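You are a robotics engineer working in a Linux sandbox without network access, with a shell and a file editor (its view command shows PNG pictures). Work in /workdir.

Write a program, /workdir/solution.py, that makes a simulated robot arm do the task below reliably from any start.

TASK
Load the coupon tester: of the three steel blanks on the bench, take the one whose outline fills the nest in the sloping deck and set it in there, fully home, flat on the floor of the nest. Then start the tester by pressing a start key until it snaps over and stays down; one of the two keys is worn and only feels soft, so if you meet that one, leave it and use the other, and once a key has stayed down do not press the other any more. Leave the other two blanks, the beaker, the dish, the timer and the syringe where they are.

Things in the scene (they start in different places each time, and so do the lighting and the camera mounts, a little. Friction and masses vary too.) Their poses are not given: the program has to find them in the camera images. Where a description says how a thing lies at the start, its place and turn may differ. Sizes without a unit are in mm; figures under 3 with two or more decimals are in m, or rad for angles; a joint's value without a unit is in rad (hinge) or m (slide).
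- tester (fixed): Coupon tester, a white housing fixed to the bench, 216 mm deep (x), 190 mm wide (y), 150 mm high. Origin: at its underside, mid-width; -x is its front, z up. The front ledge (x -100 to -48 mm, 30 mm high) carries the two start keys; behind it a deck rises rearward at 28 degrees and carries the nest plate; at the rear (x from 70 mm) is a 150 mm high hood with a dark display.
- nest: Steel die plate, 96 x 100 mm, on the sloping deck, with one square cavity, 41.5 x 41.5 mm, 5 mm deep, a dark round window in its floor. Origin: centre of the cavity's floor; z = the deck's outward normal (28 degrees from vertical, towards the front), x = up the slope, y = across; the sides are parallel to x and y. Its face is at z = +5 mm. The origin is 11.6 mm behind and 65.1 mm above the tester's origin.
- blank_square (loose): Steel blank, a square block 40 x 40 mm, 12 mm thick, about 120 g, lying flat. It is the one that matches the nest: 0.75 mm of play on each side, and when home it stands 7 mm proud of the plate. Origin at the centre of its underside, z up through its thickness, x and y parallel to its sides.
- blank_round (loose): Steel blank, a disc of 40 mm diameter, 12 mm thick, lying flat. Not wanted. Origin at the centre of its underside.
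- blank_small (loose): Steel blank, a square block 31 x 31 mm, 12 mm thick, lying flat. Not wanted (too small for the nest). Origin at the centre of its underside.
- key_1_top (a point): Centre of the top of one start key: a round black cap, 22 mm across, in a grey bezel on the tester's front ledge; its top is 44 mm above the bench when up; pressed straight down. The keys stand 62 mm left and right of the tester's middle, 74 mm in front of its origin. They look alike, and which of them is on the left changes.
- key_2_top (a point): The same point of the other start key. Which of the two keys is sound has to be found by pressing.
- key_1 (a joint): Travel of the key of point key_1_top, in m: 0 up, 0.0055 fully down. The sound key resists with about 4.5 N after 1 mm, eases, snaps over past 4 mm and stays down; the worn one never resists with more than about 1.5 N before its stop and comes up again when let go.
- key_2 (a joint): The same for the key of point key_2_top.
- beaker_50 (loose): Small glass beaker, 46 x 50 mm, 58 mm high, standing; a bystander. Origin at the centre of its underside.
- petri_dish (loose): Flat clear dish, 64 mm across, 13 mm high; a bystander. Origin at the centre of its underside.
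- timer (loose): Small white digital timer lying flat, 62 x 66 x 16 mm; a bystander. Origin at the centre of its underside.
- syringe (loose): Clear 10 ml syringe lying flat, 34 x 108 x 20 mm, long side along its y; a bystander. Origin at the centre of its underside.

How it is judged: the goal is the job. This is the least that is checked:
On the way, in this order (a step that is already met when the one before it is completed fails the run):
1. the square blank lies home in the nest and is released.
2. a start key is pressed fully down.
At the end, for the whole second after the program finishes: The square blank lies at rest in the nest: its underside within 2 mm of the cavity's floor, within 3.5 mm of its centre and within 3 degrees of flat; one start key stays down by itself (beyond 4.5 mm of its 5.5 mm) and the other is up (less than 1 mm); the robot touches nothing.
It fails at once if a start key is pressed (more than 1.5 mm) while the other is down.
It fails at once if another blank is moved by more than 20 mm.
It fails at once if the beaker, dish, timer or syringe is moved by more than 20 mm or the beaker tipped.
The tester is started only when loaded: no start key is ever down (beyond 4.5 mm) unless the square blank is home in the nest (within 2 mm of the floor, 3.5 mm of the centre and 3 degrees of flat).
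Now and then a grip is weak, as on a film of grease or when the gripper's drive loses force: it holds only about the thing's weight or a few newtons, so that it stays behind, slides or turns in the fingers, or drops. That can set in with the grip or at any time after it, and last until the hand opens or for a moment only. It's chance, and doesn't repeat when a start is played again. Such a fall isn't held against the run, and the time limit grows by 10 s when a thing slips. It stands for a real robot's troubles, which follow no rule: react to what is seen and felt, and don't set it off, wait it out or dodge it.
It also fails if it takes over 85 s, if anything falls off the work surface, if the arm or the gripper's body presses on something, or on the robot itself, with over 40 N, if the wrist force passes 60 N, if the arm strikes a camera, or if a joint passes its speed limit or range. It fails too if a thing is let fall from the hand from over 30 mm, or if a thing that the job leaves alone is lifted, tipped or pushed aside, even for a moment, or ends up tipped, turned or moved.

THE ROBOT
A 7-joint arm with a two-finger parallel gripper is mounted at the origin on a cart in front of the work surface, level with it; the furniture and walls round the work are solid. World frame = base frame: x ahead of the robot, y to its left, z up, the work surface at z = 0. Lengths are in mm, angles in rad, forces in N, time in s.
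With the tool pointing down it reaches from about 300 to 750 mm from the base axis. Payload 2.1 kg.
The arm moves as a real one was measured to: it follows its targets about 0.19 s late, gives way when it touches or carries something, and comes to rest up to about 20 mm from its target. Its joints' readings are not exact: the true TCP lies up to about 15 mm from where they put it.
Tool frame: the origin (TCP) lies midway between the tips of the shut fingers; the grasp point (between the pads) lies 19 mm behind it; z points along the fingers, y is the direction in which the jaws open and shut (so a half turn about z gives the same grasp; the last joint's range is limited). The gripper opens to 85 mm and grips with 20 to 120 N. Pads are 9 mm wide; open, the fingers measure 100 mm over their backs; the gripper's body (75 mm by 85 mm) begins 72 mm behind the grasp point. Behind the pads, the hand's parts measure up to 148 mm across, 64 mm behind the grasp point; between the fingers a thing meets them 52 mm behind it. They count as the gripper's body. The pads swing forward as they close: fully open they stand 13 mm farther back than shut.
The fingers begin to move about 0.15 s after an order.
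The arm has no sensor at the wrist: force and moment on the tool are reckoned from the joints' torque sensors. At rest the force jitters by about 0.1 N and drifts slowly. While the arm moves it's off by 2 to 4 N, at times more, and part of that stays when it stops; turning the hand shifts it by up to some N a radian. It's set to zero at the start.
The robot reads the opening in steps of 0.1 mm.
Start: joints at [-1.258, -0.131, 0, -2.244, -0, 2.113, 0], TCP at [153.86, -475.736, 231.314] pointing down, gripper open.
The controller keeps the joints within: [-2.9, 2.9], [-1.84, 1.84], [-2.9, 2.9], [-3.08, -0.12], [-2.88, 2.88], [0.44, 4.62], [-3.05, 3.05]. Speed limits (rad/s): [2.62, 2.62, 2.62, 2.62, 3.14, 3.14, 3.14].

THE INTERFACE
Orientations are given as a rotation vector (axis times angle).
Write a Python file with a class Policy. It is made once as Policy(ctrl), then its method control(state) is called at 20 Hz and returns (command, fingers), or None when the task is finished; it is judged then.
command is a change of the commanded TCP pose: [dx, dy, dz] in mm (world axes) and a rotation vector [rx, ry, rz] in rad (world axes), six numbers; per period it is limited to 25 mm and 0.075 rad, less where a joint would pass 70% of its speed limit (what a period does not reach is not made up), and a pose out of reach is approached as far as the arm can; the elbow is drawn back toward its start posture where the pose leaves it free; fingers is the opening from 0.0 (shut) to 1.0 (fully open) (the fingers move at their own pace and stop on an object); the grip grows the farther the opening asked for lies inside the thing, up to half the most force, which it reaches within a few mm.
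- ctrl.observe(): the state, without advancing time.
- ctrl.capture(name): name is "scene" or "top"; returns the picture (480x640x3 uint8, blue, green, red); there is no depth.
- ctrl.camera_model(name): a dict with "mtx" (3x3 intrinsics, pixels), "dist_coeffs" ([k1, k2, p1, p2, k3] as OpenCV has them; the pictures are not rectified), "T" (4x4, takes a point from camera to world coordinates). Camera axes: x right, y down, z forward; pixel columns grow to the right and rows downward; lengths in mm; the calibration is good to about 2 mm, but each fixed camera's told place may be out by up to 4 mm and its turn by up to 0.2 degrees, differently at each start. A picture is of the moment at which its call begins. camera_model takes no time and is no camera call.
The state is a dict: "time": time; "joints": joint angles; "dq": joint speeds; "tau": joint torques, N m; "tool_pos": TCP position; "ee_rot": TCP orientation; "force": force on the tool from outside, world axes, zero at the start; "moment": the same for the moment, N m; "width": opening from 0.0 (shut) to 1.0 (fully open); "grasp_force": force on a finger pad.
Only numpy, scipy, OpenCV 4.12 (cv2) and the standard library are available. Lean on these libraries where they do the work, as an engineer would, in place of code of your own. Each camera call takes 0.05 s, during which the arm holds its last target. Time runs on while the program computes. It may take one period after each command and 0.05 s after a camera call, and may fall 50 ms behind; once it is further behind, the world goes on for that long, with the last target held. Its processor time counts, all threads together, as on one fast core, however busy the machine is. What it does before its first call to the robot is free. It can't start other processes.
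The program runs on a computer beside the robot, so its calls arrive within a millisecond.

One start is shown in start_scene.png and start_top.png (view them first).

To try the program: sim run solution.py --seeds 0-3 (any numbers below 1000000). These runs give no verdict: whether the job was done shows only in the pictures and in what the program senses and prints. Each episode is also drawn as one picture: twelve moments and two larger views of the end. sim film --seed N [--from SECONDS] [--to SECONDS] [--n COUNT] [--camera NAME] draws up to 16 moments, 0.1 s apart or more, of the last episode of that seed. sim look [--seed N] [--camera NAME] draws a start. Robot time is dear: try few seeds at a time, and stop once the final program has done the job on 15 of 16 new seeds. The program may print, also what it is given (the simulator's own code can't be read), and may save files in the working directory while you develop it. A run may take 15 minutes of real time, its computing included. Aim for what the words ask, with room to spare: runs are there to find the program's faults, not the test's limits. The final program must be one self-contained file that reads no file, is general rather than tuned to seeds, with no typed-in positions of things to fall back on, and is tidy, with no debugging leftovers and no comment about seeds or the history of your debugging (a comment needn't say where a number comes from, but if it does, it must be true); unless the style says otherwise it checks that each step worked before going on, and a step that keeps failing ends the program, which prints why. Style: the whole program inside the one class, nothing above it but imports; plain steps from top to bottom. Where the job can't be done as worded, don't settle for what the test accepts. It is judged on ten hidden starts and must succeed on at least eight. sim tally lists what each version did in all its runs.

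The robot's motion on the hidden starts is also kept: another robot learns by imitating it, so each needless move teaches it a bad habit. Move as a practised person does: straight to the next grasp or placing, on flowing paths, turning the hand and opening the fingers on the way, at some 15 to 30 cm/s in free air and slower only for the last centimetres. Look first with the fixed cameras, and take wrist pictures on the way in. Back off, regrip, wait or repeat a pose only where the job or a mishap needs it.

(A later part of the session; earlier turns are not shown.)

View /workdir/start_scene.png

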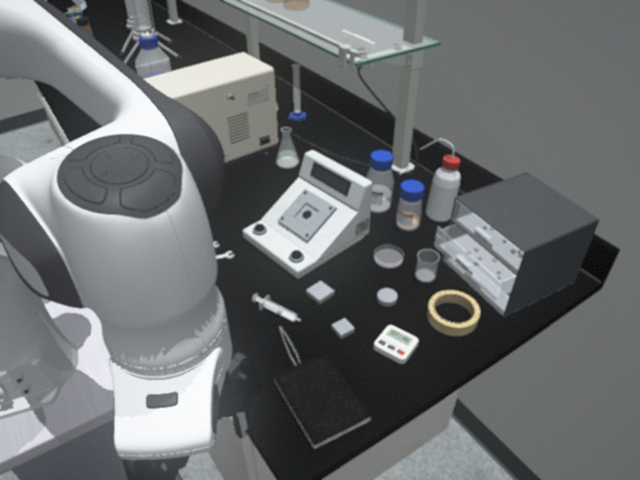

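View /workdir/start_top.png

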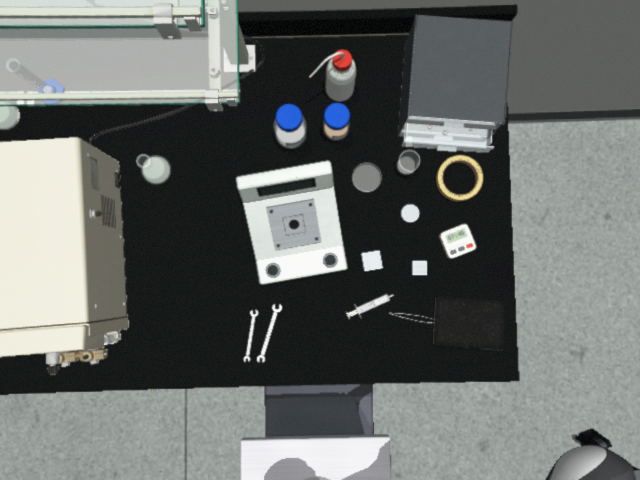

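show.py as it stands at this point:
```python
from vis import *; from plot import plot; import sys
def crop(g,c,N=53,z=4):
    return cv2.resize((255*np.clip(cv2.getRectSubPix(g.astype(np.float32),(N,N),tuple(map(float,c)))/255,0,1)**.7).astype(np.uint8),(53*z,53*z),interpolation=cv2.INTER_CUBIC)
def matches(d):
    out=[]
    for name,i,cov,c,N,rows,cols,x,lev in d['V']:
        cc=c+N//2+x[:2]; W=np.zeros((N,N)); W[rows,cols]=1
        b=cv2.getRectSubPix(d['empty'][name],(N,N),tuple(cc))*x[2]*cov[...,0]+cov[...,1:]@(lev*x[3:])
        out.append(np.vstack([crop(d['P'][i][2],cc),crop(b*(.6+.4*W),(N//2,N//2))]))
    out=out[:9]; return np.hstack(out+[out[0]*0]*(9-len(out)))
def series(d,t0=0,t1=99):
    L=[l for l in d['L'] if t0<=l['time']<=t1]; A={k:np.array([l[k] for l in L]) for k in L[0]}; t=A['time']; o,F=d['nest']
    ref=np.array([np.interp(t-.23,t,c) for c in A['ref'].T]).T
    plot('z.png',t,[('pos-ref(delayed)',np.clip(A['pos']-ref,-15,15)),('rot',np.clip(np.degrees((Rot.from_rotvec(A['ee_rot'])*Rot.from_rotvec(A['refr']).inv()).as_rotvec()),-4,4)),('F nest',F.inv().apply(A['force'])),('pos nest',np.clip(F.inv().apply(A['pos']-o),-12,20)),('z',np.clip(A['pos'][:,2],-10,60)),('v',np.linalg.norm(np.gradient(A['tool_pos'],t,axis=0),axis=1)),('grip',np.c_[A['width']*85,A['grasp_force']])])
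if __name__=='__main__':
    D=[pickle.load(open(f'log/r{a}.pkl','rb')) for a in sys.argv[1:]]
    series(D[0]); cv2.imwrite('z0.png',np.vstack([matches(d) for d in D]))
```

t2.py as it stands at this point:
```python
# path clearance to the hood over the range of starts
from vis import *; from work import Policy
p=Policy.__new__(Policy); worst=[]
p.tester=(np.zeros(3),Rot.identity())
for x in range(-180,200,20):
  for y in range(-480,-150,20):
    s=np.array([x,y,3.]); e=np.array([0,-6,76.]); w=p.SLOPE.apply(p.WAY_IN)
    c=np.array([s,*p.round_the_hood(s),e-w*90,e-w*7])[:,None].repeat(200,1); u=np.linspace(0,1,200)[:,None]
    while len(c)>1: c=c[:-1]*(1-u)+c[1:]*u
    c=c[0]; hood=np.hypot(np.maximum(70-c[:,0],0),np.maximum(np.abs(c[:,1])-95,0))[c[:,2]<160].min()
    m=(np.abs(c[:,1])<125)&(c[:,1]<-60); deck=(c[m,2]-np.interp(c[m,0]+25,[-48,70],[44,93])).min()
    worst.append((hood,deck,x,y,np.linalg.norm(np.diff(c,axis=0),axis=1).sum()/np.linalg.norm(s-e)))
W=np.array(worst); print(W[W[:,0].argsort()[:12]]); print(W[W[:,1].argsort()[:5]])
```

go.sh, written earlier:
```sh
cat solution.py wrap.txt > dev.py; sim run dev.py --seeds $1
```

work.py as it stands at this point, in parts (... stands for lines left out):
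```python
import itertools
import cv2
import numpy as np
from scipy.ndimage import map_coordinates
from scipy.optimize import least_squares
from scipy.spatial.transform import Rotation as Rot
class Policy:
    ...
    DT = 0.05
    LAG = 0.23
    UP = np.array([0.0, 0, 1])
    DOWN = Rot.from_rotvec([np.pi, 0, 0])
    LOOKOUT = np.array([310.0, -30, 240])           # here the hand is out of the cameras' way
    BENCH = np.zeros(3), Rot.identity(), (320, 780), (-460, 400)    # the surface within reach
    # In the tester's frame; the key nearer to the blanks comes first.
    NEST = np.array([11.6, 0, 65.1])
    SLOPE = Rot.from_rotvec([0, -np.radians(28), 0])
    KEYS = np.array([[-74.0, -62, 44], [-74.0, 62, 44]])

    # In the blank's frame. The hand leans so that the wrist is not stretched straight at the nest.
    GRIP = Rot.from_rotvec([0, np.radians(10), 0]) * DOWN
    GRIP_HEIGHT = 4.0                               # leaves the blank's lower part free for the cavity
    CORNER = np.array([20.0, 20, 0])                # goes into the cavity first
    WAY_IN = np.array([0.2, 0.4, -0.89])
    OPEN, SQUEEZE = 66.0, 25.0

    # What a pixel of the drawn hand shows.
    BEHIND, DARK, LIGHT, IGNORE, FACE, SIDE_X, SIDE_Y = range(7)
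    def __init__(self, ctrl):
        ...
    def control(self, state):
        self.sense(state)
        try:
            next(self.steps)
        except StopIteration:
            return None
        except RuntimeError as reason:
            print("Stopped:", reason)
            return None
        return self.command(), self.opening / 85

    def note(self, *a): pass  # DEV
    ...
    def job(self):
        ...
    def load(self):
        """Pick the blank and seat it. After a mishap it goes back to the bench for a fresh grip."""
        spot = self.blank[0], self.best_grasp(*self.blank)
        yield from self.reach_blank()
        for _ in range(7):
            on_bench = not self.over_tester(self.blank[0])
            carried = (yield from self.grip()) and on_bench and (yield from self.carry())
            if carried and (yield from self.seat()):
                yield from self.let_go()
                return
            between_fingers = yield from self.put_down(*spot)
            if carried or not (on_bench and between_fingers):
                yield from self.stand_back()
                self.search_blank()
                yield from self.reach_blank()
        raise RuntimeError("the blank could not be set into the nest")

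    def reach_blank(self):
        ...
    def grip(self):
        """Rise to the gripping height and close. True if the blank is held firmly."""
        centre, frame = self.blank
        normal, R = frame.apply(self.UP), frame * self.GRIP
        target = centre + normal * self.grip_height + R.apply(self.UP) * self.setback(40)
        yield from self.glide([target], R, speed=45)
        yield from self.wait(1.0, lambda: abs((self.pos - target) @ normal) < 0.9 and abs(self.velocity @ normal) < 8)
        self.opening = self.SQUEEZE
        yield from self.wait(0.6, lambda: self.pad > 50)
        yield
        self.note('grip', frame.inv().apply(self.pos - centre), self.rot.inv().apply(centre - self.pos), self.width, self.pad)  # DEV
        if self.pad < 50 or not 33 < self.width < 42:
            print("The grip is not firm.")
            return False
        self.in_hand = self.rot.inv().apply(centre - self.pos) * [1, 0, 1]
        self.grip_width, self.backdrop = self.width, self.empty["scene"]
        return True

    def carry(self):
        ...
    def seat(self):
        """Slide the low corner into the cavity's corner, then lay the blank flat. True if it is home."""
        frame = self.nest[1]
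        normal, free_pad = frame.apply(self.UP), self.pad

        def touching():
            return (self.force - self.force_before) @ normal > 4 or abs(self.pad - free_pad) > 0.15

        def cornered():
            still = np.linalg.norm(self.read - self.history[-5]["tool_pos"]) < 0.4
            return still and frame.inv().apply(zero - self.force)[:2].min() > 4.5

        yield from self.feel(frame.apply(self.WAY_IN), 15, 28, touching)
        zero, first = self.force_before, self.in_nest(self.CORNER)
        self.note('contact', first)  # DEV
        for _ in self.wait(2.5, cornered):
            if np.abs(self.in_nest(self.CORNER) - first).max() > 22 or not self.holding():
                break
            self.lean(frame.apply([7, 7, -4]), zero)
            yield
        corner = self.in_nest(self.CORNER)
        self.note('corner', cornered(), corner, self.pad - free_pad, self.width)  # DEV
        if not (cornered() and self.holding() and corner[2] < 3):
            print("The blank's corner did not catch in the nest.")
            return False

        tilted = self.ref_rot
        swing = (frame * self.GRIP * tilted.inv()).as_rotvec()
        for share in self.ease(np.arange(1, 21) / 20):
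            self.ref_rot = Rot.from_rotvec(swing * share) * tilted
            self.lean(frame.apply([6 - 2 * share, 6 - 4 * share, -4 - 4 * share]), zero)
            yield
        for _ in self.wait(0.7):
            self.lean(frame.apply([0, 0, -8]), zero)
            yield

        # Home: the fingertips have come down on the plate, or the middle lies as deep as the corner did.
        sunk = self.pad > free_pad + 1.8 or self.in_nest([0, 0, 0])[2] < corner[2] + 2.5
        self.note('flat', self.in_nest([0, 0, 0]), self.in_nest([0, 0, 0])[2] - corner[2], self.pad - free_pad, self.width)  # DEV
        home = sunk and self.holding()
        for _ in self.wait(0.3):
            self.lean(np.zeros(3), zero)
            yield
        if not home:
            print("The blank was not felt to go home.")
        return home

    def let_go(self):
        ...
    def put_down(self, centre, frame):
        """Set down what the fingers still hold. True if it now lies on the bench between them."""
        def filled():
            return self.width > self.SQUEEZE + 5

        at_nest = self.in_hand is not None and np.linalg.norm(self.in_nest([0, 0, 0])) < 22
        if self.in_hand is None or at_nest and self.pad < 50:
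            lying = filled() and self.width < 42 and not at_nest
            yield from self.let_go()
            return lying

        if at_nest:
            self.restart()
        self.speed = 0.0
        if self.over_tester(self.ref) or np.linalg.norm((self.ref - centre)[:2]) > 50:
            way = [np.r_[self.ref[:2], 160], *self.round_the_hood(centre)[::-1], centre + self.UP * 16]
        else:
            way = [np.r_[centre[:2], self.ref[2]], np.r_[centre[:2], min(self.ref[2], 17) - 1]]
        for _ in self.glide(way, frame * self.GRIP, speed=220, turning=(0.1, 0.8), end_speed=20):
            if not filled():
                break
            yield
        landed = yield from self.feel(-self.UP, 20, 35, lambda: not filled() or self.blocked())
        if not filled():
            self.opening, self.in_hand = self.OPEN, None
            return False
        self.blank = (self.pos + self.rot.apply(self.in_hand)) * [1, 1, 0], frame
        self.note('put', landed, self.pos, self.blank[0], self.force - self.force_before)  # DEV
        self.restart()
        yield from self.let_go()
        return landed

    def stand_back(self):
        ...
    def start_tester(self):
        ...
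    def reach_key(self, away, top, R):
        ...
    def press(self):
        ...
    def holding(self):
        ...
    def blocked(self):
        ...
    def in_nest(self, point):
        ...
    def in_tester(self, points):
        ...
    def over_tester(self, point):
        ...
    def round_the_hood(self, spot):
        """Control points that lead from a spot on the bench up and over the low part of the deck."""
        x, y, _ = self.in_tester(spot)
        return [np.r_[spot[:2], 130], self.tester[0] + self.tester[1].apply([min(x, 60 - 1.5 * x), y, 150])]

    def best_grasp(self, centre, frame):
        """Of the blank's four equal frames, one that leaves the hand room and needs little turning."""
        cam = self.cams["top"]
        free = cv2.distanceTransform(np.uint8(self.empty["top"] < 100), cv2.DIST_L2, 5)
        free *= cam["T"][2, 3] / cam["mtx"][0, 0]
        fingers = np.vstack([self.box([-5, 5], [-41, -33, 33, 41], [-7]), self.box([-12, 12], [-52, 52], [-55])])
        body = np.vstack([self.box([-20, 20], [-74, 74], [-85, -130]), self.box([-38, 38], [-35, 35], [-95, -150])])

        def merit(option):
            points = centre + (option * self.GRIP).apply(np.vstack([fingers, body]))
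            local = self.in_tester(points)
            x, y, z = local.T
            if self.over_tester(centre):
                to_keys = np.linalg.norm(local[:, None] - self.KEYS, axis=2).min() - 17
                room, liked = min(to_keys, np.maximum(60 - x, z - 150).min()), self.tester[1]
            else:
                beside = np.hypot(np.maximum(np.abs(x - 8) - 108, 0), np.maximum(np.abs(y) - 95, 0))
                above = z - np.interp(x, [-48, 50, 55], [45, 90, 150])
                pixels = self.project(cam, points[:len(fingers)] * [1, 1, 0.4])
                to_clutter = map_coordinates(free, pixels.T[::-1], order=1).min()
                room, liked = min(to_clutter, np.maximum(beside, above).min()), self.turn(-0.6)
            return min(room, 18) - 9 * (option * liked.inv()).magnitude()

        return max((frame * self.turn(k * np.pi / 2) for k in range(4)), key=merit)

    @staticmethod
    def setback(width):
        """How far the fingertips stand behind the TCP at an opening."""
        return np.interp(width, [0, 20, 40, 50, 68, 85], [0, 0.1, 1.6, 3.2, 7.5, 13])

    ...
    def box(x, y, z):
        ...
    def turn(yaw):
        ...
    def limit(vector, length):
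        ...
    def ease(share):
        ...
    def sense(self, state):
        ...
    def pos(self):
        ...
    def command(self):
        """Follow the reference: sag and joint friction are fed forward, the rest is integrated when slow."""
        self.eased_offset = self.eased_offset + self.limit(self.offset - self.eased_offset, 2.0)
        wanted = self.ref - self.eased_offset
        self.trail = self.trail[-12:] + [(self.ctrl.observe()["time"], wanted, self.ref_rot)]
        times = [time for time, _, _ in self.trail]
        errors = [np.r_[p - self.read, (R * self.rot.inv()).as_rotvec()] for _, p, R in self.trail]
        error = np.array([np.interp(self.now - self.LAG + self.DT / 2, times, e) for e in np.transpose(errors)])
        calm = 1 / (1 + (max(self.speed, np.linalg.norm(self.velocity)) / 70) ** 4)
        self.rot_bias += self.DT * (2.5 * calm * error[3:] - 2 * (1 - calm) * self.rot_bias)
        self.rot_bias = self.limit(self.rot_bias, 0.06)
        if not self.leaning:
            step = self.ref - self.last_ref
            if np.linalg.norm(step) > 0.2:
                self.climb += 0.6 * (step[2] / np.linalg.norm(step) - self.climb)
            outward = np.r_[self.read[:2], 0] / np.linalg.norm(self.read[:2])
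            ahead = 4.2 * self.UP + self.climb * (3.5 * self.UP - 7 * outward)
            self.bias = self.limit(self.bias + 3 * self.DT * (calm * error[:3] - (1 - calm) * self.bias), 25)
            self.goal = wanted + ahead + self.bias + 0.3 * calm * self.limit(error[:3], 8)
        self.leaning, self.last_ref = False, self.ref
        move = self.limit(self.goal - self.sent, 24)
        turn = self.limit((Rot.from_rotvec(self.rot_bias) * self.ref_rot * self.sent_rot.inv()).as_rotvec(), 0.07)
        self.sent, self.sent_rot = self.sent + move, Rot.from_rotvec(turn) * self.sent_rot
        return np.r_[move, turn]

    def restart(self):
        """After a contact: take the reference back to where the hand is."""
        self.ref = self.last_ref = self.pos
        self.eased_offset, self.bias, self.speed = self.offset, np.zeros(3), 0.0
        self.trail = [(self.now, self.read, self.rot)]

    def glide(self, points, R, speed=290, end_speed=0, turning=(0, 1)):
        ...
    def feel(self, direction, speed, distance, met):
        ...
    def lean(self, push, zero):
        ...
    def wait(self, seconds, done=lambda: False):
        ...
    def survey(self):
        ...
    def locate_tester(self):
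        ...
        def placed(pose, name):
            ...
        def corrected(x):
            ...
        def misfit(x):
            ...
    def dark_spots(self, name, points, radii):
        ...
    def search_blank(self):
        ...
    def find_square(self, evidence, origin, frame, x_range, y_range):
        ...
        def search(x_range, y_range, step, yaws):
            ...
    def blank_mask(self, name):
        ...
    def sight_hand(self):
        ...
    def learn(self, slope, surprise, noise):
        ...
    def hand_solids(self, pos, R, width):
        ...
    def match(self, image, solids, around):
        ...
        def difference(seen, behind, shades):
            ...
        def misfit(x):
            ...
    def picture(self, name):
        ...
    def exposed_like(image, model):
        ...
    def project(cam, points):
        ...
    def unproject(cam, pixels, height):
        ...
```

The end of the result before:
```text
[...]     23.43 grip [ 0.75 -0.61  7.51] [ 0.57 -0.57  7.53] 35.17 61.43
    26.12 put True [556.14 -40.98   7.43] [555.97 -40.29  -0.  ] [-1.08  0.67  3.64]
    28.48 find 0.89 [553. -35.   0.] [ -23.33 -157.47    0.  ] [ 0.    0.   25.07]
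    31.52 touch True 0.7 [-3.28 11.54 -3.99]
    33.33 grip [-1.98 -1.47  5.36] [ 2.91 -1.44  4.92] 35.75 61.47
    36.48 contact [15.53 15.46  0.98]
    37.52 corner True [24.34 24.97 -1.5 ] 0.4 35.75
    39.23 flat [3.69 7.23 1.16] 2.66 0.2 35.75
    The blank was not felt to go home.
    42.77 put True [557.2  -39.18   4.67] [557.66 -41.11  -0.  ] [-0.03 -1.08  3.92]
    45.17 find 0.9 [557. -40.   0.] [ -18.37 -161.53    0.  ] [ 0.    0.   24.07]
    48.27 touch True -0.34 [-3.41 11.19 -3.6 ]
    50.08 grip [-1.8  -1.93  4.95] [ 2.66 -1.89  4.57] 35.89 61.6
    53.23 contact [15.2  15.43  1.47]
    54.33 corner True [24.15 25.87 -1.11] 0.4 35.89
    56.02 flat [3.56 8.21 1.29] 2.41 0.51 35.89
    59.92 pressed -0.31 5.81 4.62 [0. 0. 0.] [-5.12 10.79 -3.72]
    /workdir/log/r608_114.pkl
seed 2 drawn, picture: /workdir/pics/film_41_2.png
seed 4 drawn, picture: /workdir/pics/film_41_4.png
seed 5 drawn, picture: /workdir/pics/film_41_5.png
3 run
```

```bash
cd /workdir; sim film --seed 2 --from 18 --to 33 --n 16; python3 - <<'E'
from show import *
for a,k in [('608_114',0),('615_172',2),('608_114',3)]:
    d=pickle.load(open(f'log/r{a}.pkl','rb')); print(a); o,R=d['tester']
    t0=[t for t,n in d['N'] if n[0]=='touch'][k]
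    for l in [l for l in d['L'] if t0-.3<l['time']<t0+1.9][::2]:
        print(round(l['time'],2),l['pos'],l['ref'],l['sent']+l['off']-l['ref'],round(l['grasp_force'],2),round(l['width']*85,2))
E
```

```text
picture: /workdir/pics/part_0_2.png
608_114
3.9 [554.95 -38.88  -0.96] [553.73 -37.81  -5.82] [ 6.98 -1.19 -1.6 ] 0.0 65.97
4.0 [555.18 -39.22  -2.64] [553.73 -37.81  -7.62] [ 6.49 -0.7  -2.02] 0.0 65.97
4.1 [555.21 -39.3   -4.78] [553.73 -37.81  -9.42] [ 6.04 -0.24 -2.22] 0.0 65.97
4.2 [555.86 -38.66  -6.45] [555.13 -38.68  -3.74] [-4.71  0.42  6.51] 3.26 65.97
4.3 [555.85 -38.67  -6.12] [554.34 -38.71   0.36] [-6.62  0.59  7.29] 0.41 65.97
4.4 [555.49 -38.75  -5.23] [553.94 -38.73   2.4 ] [-7.01  0.65  8.02] 0.0 65.97
4.5 [554.8  -39.31  -3.05] [553.94 -38.73   2.42] [-7.16  0.94  9.43] 0.0 65.97
4.6 [554.48 -39.73   0.03] [553.94 -38.73   2.42] [-7.33  1.32  9.92] 0.0 65.97
4.7 [554.57 -39.73   2.88] [553.94 -38.73   2.42] [-7.54  1.63  9.17] 0.0 65.97
4.8 [554.59 -39.4    4.53] [553.94 -38.73   2.42] [-7.74  1.75  8.14] 0.0 65.97
4.9 [554.39 -38.96   4.68] [553.94 -38.73   2.42] [-7.83  1.72  7.41] 0.0 65.97
5.0 [553.83 -38.85   4.14] [553.94 -38.73   2.42] [-7.68  1.72  7.01] 0.0 65.97
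5.1 [553.33 -39.02   3.74] [553.94 -38.73   2.42] [-7.39  1.85  6.71] 0.0 65.97
5.2 [552.59 -39.24   3.36] [553.94 -38.73   2.42] [-6.83  2.06  6.51] 0.0 65.97
5.3 [551.74 -39.28   2.98] [553.94 -38.73   2.42] [-5.97  2.23  6.43] 0.0 65.97
5.4 [551.01 -39.12   2.65] [553.94 -38.73   2.42] [-4.93  2.32  6.44] 0.0 65.97
5.5 [550.57 -38.83   2.42] [553.94 -38.73   2.42] [-3.81  2.28  6.5 ] 0.0 52.6
5.6 [550.8  -38.53   2.62] [553.94 -38.73   2.42] [-2.91  2.14  6.4 ] 27.58 38.07
5.7 [551.15 -38.95   3.99] [553.94 -38.73   3.81] [-2.34  2.32  5.64] 62.47 36.04
5.8 [550.64 -39.03   3.7 ] [553.94 -38.73   9.23] [-3.14  2.07  6.1 ] 62.47 36.04
5.9 [550.36 -38.86   3.56] [553.94 -38.7   21.19] [-4.21  1.69  6.58] 62.48 36.04
6.0 [550.67 -38.72   4.44] [553.93 -38.49  39.18] [-4.98  1.4   6.91] 62.49 36.04
615_172
27.35 [ 671.5  -204.26   -1.13] [ 669.66 -202.83   -6.72] [ 6.53  0.73 -0.21] 0.0 65.97
27.45 [ 671.8  -204.46   -3.18] [ 669.66 -202.83   -8.52] [ 5.83  1.26 -0.66] 0.0 65.97
27.55 [ 671.98 -204.31   -5.74] [ 669.66 -202.83  -10.32] [ 5.12  1.65 -0.75] 0.0 65.97
27.65 [ 672.37 -204.     -6.53] [ 671.6  -203.95   -3.91] [-4.36  1.39  6.44] 2.95 65.97
27.75 [ 672.4  -204.29   -6.26] [ 670.52 -203.81    0.17] [-6.14  2.08  7.22] 0.87 65.97
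27.85 [ 671.91 -205.09   -5.44] [ 669.94 -203.73    2.38] [-6.51  2.69  7.96] 0.0 65.97
27.95 [ 670.4  -205.85   -3.37] [ 669.92 -203.73    2.42] [-6.37  3.49  9.41] 0.0 65.97
28.05 [ 669.51 -205.78   -0.03] [ 669.92 -203.73    2.42] [-6.18  4.06  9.88] 0.0 65.97
28.15 [ 669.6  -204.8     3.27] [ 669.92 -203.73    2.42] [-6.11  4.14  8.93] 0.0 65.97
28.25 [ 670.   -203.31    5.27] [ 669.92 -203.73    2.42] [-6.23  3.67  7.59] 0.0 65.97
28.35 [ 670.11 -202.14    5.51] [ 669.92 -203.73    2.42] [-6.32  2.9   6.58] 0.0 65.97
28.45 [ 669.42 -201.6     4.79] [ 669.92 -203.73    2.42] [-6.02  2.13  6.03] 0.0 65.97
28.55 [ 668.88 -201.39    4.29] [ 669.92 -203.73    2.42] [-5.58  1.37  5.59] 0.0 65.97
28.65 [ 668.68 -201.66    4.2 ] [ 669.92 -203.73    2.42] [-5.16  0.81  5.08] 0.0 65.97
28.75 [ 668.45 -202.15    4.14] [ 669.92 -203.73    2.42] [-4.66  0.45  4.58] 0.0 65.97
28.85 [ 668.22 -202.63    4.06] [ 669.92 -203.73    2.42] [-4.1   0.23  4.11] 0.0 65.97
28.95 [ 668.02 -203.03    4.  ] [ 669.92 -203.73    2.42] [-3.48  0.12  3.65] 0.0 65.97
29.05 [ 667.88 -203.32    3.96] [ 669.92 -203.73    2.42] [-2.83  0.06  3.2 ] 0.0 65.97
29.15 [ 667.81 -203.41    3.93] [ 669.92 -203.73    2.42] [-2.18 -0.01  2.76] 0.0 60.02
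29.25 [ 667.9  -203.16    3.93] [ 669.92 -203.73    2.42] [-1.59 -0.23  2.3 ] 0.15 45.19
29.35 [ 668.65 -203.37    4.94] [ 669.92 -203.73    2.42] [-1.36 -0.32  1.42] 61.54 35.89
29.45 [ 668.51 -203.37    4.55] [ 669.88 -203.73    5.49] [-1.63 -0.16  1.66] 61.88 35.89
608_114
31.23 [553.73 -33.38   0.21] [552.73 -33.81  -4.92] [ 7.88  1.34 -0.48] 0.0 65.97
31.32 [554.15 -33.72  -1.16] [552.73 -33.81  -6.72] [ 7.36  1.37 -1.14] 0.0 65.97
31.43 [554.22 -34.32  -3.3 ] [552.73 -33.81  -8.52] [ 6.89  1.64 -1.52] 0.0 65.97
31.52 [554.47 -34.09  -6.59] [554.35 -34.14  -5.85] [-1.33  0.11  4.87] 0.55 65.97
31.62 [554.76 -34.16  -6.84] [553.63 -34.44  -1.63] [-6.12  0.52  7.34] 2.58 65.97
31.73 [554.41 -34.46  -6.45] [553.05 -34.68   1.77] [-6.79  0.77  7.6 ] 0.0 65.97
31.82 [553.7  -35.89  -4.98] [552.94 -34.73   2.42] [-6.91  1.45  9.34] 0.0 65.97
31.93 [553.32 -37.14  -2.  ] [552.94 -34.73   2.42] [-7.02  2.37 10.49] 0.0 65.97
32.02 [553.49 -37.34   1.42] [552.94 -34.73   2.42] [-7.24  3.14 10.22] 0.0 65.97
32.12 [553.73 -36.52   4.  ] [552.94 -34.73   2.42] [-7.53  3.5   9.15] 0.0 65.97
32.23 [553.59 -35.43   5.  ] [552.94 -34.73   2.42] [-7.71  3.46  8.12] 0.0 65.97
32.33 [553.05 -34.67   4.69] [552.94 -34.73   2.42] [-7.64  3.25  7.5 ] 0.0 65.97
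32.42 [552.42 -34.46   4.3 ] [552.94 -34.73   2.42] [-7.33  3.12  7.03] 0.0 65.97
32.52 [552.12 -34.38   4.18] [552.94 -34.73   2.42] [-7.02  2.99  6.53] 0.0 65.97
32.62 [551.65 -34.2    4.07] [552.94 -34.73   2.42] [-6.53  2.8   6.06] 0.0 65.97
32.73 [551.01 -33.95   3.94] [552.94 -34.73   2.42] [-5.81  2.51  5.64] 0.0 65.97
32.83 [550.4  -33.73   3.81] [552.94 -34.73   2.42] [-4.91  2.16  5.25] 0.0 65.97
32.92 [549.92 -33.53   3.7 ] [552.94 -34.73   2.42] [-3.9   1.75  4.89] 0.0 65.97
33.02 [549.58 -33.4    3.63] [552.94 -34.73   2.42] [-2.81  1.32  4.55] 0.0 65.97
33.12 [549.47 -33.34   3.63] [552.94 -34.73   2.42] [-1.73  0.89  4.19] 0.0 52.6
33.23 [550.16 -33.38   4.2 ] [552.94 -34.73   2.42] [-1.05  0.49  3.54] 24.82 37.93
33.33 [551.12 -33.4    5.36] [552.94 -34.73   3.81] [-0.92  0.13  2.46] 61.47 35.75
```

View /workdir/pics/part_0_2.png

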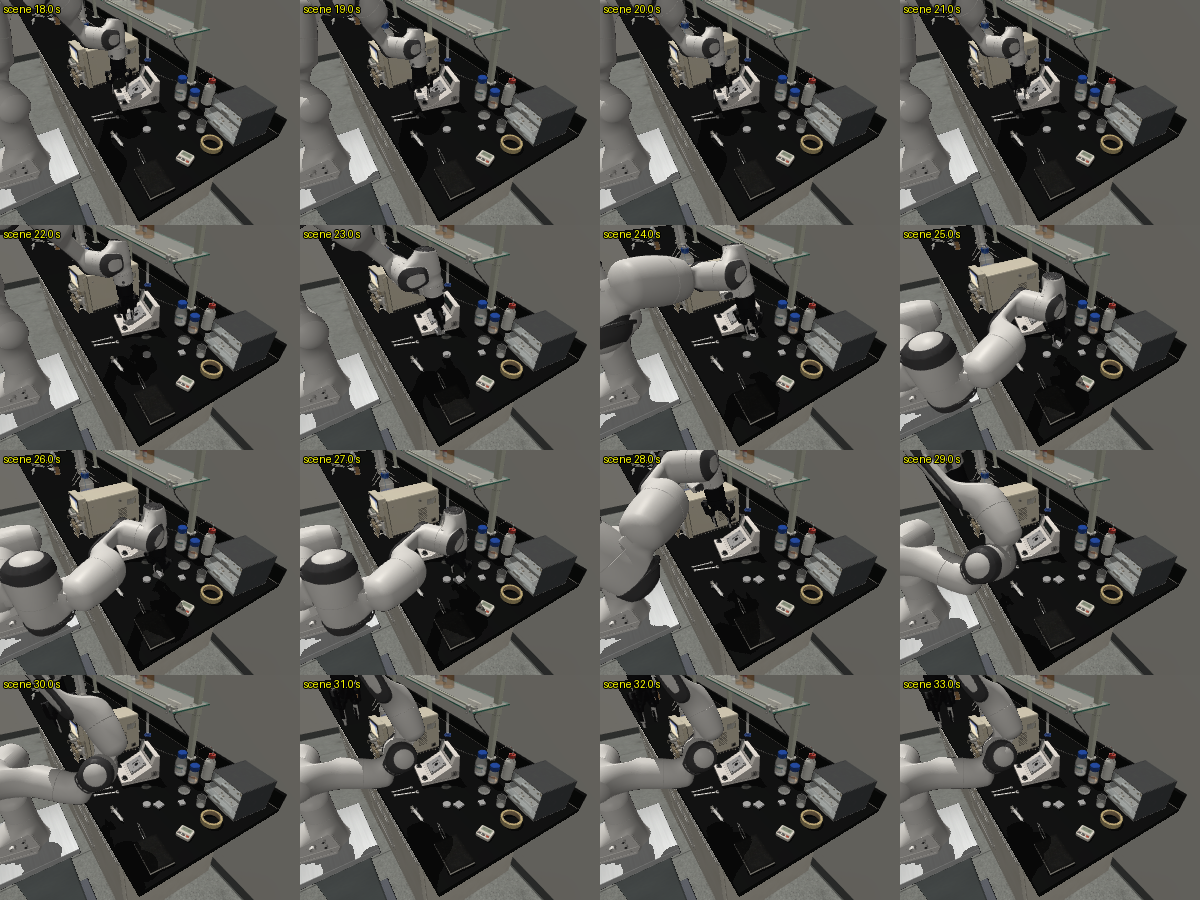

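```bash
cd /workdir; python3 - <<'E'
s=open('work.py').read()
def rep(a,b):
    global s
    assert a in s,a
    s=s.replace(a,b)
rep("""        return max((frame * self.turn(k * np.pi / 2) for k in range(4)), key=merit)
""","""        # Headings within one half turn, so that no turn between grasps runs into the last joint's limit.
        options = [frame * self.turn(k * np.pi / 2) for k in range(4)]
        return max((option for option in options if option.apply([1, 0, 0]) @ [0.87, -0.5, 0] > -0.02), key=merit)
""")
rep("""            next(self.steps)
        except StopIteration:""","""            next(self.steps)
            return self.command(), self.opening / 85
        except StopIteration:""")
rep("""            return None
        return self.command(), self.opening / 85
""","""            return None
""")
rep("""        calm = 1 / (1""","""        if np.linalg.norm(error[:3]) > 80:
            raise RuntimeError("the arm does not follow its path")
        calm = 1 / (1""")
rep("""            self.bias = self.limit(self.bias + 3 * self.DT * (calm * error[:3] - (1 - calm) * self.bias), 25)
            self.goal = wanted + ahead + self.bias + 0.3 * calm * self.limit(error[:3], 8)
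""","""            miss = calm * error[:3] * (self.now > self.free_at)
            self.bias = self.limit(self.bias + 3 * self.DT * (miss - (1 - calm) * self.bias), 25)
            self.goal = wanted + ahead + self.bias + 0.3 * self.limit(miss, 8)
""")
rep('''"""After a contact: take the reference back to where the hand is."""''','''"""After a contact: take the reference to where the hand is, and give the joints time to break free."""
        self.free_at = self.now + 0.65''')
rep("lambda: abs((self.pos - target) @ normal) < 0.9 and abs(self.velocity @ normal) < 8)","lambda: (target - self.pos) @ normal < 0.9 and self.velocity @ normal < 12)")
rep("GRIP_HEIGHT = 4.0 ","GRIP_HEIGHT = 3.8 ")
rep("< corner[2] + 2.5","< corner[2] + 2.8")
rep("""        self.blank = (self.pos + self.rot.apply(self.in_hand))""","""        if not landed:
            raise RuntimeError("the bench was not felt under the blank")
        self.blank = (self.pos + self.rot.apply(self.in_hand))""")
rep("""        yield from self.let_go()
        return landed""","""        yield from self.let_go()
        return True""")
rep("60 - 1.5 * x","70 - 1.2 * x")
open('work.py','w').write(s)
E
cat > probe.txt <<'E'

Dev=Policy
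class Policy(Dev):
    def start_tester(s):
        o,F=s.nest; R=F*s.GRIP; n=F.apply(s.UP); H=[]
        yield from s.glide([s.ref+n*30],R); s.opening=0; yield from s.wait(.5)
        for x,y in [(0,34),(12,10),(-12,10),(-12,-10),(12,-10),(0,-34)]:
            p=o+F.apply([x,y,19]); yield from s.glide([p+n*12,p],R,speed=80); yield from s.wait(.3)
            yield from s.feel(-n,12,25,lambda:s.pad>.1); yield; yield
            H.append(F.inv().apply(s.pos-o)); s.restart(); yield from s.glide([s.ref+n*14],R,speed=80)
        H=np.array(H); print(H.T); print('proud',H[1:5,2]-np.interp(H[1:5,1],H[[5,0],1],H[[5,0],2]))
E
python3 t2.py | head -3;  sh go.sh 4,5,8,9 probe.txt | grep -v sight
```

```text
[[  52.84   55.89  180.   -160.      1.64]
 [  53.99   54.98  160.   -160.      1.64]
 [  55.34   54.07  140.   -160.      1.64]
seed 4: ran (46.28 s, 0.12 s of it while the program computed)
  peaks (forces smoothed over 0.04 s; joint_speed as a share of its limit): {'wrist_N': 15.33, 'joint_speed': 0.43}
  printed:
    0.00 tester [608.75 114.11  -0.21] 1.64
    0.00 blank 0.95 [554. -39.   0.] [ 0.  0. 13.]
    4.21 touch True 0.59 [-2.72 12.08 -3.3 ]
    5.26 grip [ 1.   -0.19  3.96] [-0.33 -0.16  4.07] 36.04 62.57
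    8.47 contact [15.43 15.18  1.24]
    9.72 corner True [25.44 25.81 -0.98] -0.0 36.04
    11.43 flat [4.71 8.13 2.2 ] 3.17 1.68 36.04
    The blank was not felt to go home.
    14.82 put True [556.65 -39.22   3.22] [556.43 -38.21  -0.  ] [-1.29 -1.72  4.51]
    17.23 find 0.89 [556. -37.   0.] [ -19.98 -158.8     0.  ] [ 0.    0.   23.07]
    20.27 touch True 0.75 [-3.06 11.65 -4.04]
    21.38 grip [0.17 0.74 4.  ] [0.52 0.79 3.96] 36.04 62.22
    The grip gave way while carrying.
    22.62 put True [554.25 -39.24   4.75] [554.17 -39.05   0.  ] [-0.27 -1.66  4.  ]
    23.43 grip [-0.52  1.88  4.28] [1.27 1.84 4.14] 35.89 61.93
    26.52 contact [15.33 15.49  1.61]
    27.62 corner True [24.22 26.38 -1.12] 0.09 35.89
    29.32 flat [3.33 8.58 1.57] 2.69 0.13 35.89
    [[ -0.29  10.61 -13.74 -15.34  12.38  -4.57]
     [ 33.06  10.26   9.52 -11.8  -10.63 -35.63]
     [ 12.51  13.01  12.87  12.78  13.01   6.  ]]
    proud [2.66 2.58 4.52 4.64]
    /workdir/log/r608_114.pkl
seed 5: ran (29.1 s, 0.05 s of it while the program computed)
  peaks (forces smoothed over 0.04 s; joint_speed as a share of its limit): {'wrist_N': 18.13, 'joint_speed': 0.32}
  printed:
    0.00 tester [615.36 172.77  -0.11] 3.94
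    0.00 blank 0.94 [ 666. -198.    0.] [ 0.  0. 12.]
    4.15 touch True 1.35 [ 3.2  12.06 -4.2 ]
    5.25 grip [ 0.07 -0.69  4.27] [ 0.65 -0.67  4.23] 36.04 62.33
    9.05 contact [16.42 14.38 -0.66]
    10.10 corner True [25.73 25.33 -2.96] 0.35 36.04
    11.80 flat [4.99 7.76 0.21] 3.17 3.35 36.04
    [[ -1.34  11.01 -14.01 -16.03  11.8   -5.3 ]
     [ 32.81  10.11   9.   -12.49 -10.69 -35.54]
     [ 11.55  12.16  11.89  11.98  12.1    5.1 ]]
    proud [2.75 2.59 4.7  4.65]
    /workdir/log/r615_172.pkl
seed 8: ran (29.91 s, 0.06 s of it while the program computed)
  peaks (forces smoothed over 0.04 s; joint_speed as a share of its limit): {'wrist_N': 15.55, 'joint_speed': 0.49}
  printed:
    0.00 tester [558.88 188.58   0.15] 4.82
    0.00 blank 0.95 [541.   6.   0.] [ 0.  0. 42.]
    4.66 touch True 1.11 [ 0.21 11.21 -4.09]
    5.71 grip [-0.84  0.47  4.22] [1.55 0.42 4.02] 36.04 62.34
    8.61 contact [15.11 16.12  0.83]
    10.06 corner True [15.5  23.78 -1.12] 0.17 36.04
    11.76 flat [-4.9   6.23 -0.74] 0.37 6.46 36.04
    [[ -0.22  11.85 -13.76 -12.53  10.25  -0.21]
     [ 33.87   9.59   9.74 -10.32 -10.49 -33.96]
     [  4.31  11.34  10.97  11.11  11.28   4.36]]
    proud [7.01 6.64 6.77 6.94]
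    /workdir/log/r558_188.pkl
seed 9: ran (29.28 s, 0.08 s of it while the program computed)
  peaks (forces smoothed over 0.04 s; joint_speed as a share of its limit): {'wrist_N': 17.3, 'joint_speed': 0.29}
  printed:
    0.00 tester [540.22 192.13   0.14] 9.95
    0.00 blank 0.95 [ 582. -204.    0.] [ 0.  0. 46.]
    3.93 touch True 0.4 [ 3.38 11.65 -3.43]
    4.98 grip [ 0.89 -0.37  4.02] [-0.22 -0.36  4.11] 36.04 62.72
    8.68 contact [16.   15.92 -0.41]
    9.68 corner True [20.62 23.1  -1.99] 0.27 36.04
    11.38 flat [0.38 5.65 0.31] 2.29 4.02 36.04
    [[ -1.86  12.02 -14.04 -12.86  10.44  -0.53]
     [ 33.65  10.29   9.83  -9.95 -10.68 -33.86]
     [  5.14  12.12  11.79  11.87  12.04   5.08]]
    proud [6.99 6.67 6.77 6.94]
    /workdir/log/r540_192.pkl
seed 4 drawn, picture: /workdir/pics/film_45_4.png
seed 5 drawn, picture: /workdir/pics/film_45_5.png
seed 8 drawn, picture: /workdir/pics/film_45_8.png
seed 9 drawn, picture: /workdir/pics/film_45_9.png
4 run
```

```bash
cd /workdir; python3 show.py 558_188 540_192 608_114; python3 - <<'E'
from show import *
d=pickle.load(open('log/r558_188.pkl','rb'))
for t,n in d['N']: print(round(t,2),*n)
for a in ['540_192','584_174','558_188']:
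    d=pickle.load(open(f'log/r{a}.pkl','rb'))
ims=[]
for a in ['540_192','584_174','558_188','615_172']:
    d=pickle.load(open(f'log/r{a}.pkl','rb')); o,F=d['nest']
    for n,st,g,*_ in d['P'][:2]:
        c=proj(d['cams'][n],o); im=cv2.cvtColor(crop(g,c,N=81,z=8),cv2.COLOR_GRAY2BGR)
        for q in proj(d['cams'][n],o+F.apply([[0,0,0],[39,41,5],[39,-41,5],[-39,41,5],[-39,-41,5]])): cv2.circle(im,tuple(np.int32((q-c)*424/81+212)),2,(0,0,255),-1)
        ims.append(im)
cv2.imwrite('z1.png',np.vstack([np.hstack(ims[::2]),np.hstack(ims[1::2])]))
E
```

View /workdir/z0.png

View /workdir/z1.png

```text
0.0 tester [558.88 188.58   0.15] 4.82078711759101
0.0 blank 0.9457190632820129 [541.   6.   0.] [ 0.  0. 42.]
3.06 sight [520.49  -9.33 131.45] [-2.75 -3.4 ] 0.6573735399638186 [ 0.57 11.43 -2.94]
3.21 sight [532.12  16.28  94.25] [-0.24  0.97] 0.7040804243987877 [-0.92  9.75 -2.95]
3.36 sight [534.2   15.02  62.41] [ 0.14 -0.19] 0.7284682184015155 [-0.49 10.03 -3.  ]
4.66 touch True 1.1061985351055252 [ 0.21 11.21 -4.09]
5.71 grip [-0.84  0.47  4.22] [1.55 0.42 4.02] 36.0384074941452 62.340813361806795
6.51 sight [553.1   15.81  98.23] [ 0.58 -0.15] 0.6976583384245078 [ 1.4  10.96 -4.07]
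7.11 sight [533.86 142.92 114.78] [0.18 1.97] 1.1013694112881056 [-1.22  5.55 -4.55]
7.51 sight [543.39 170.39  89.21] [-0.26 -0.18] 1.3097691496228974 [-1.41  6.14 -4.52]
8.61 contact [15.11 16.12  0.83]
10.06 corner True [15.5  23.78 -1.12] 0.1674508344149217 36.0384074941452
11.76 flat [-4.9   6.23 -0.74] 0.3732763034498169 6.464223662405857 36.0384074941452
```

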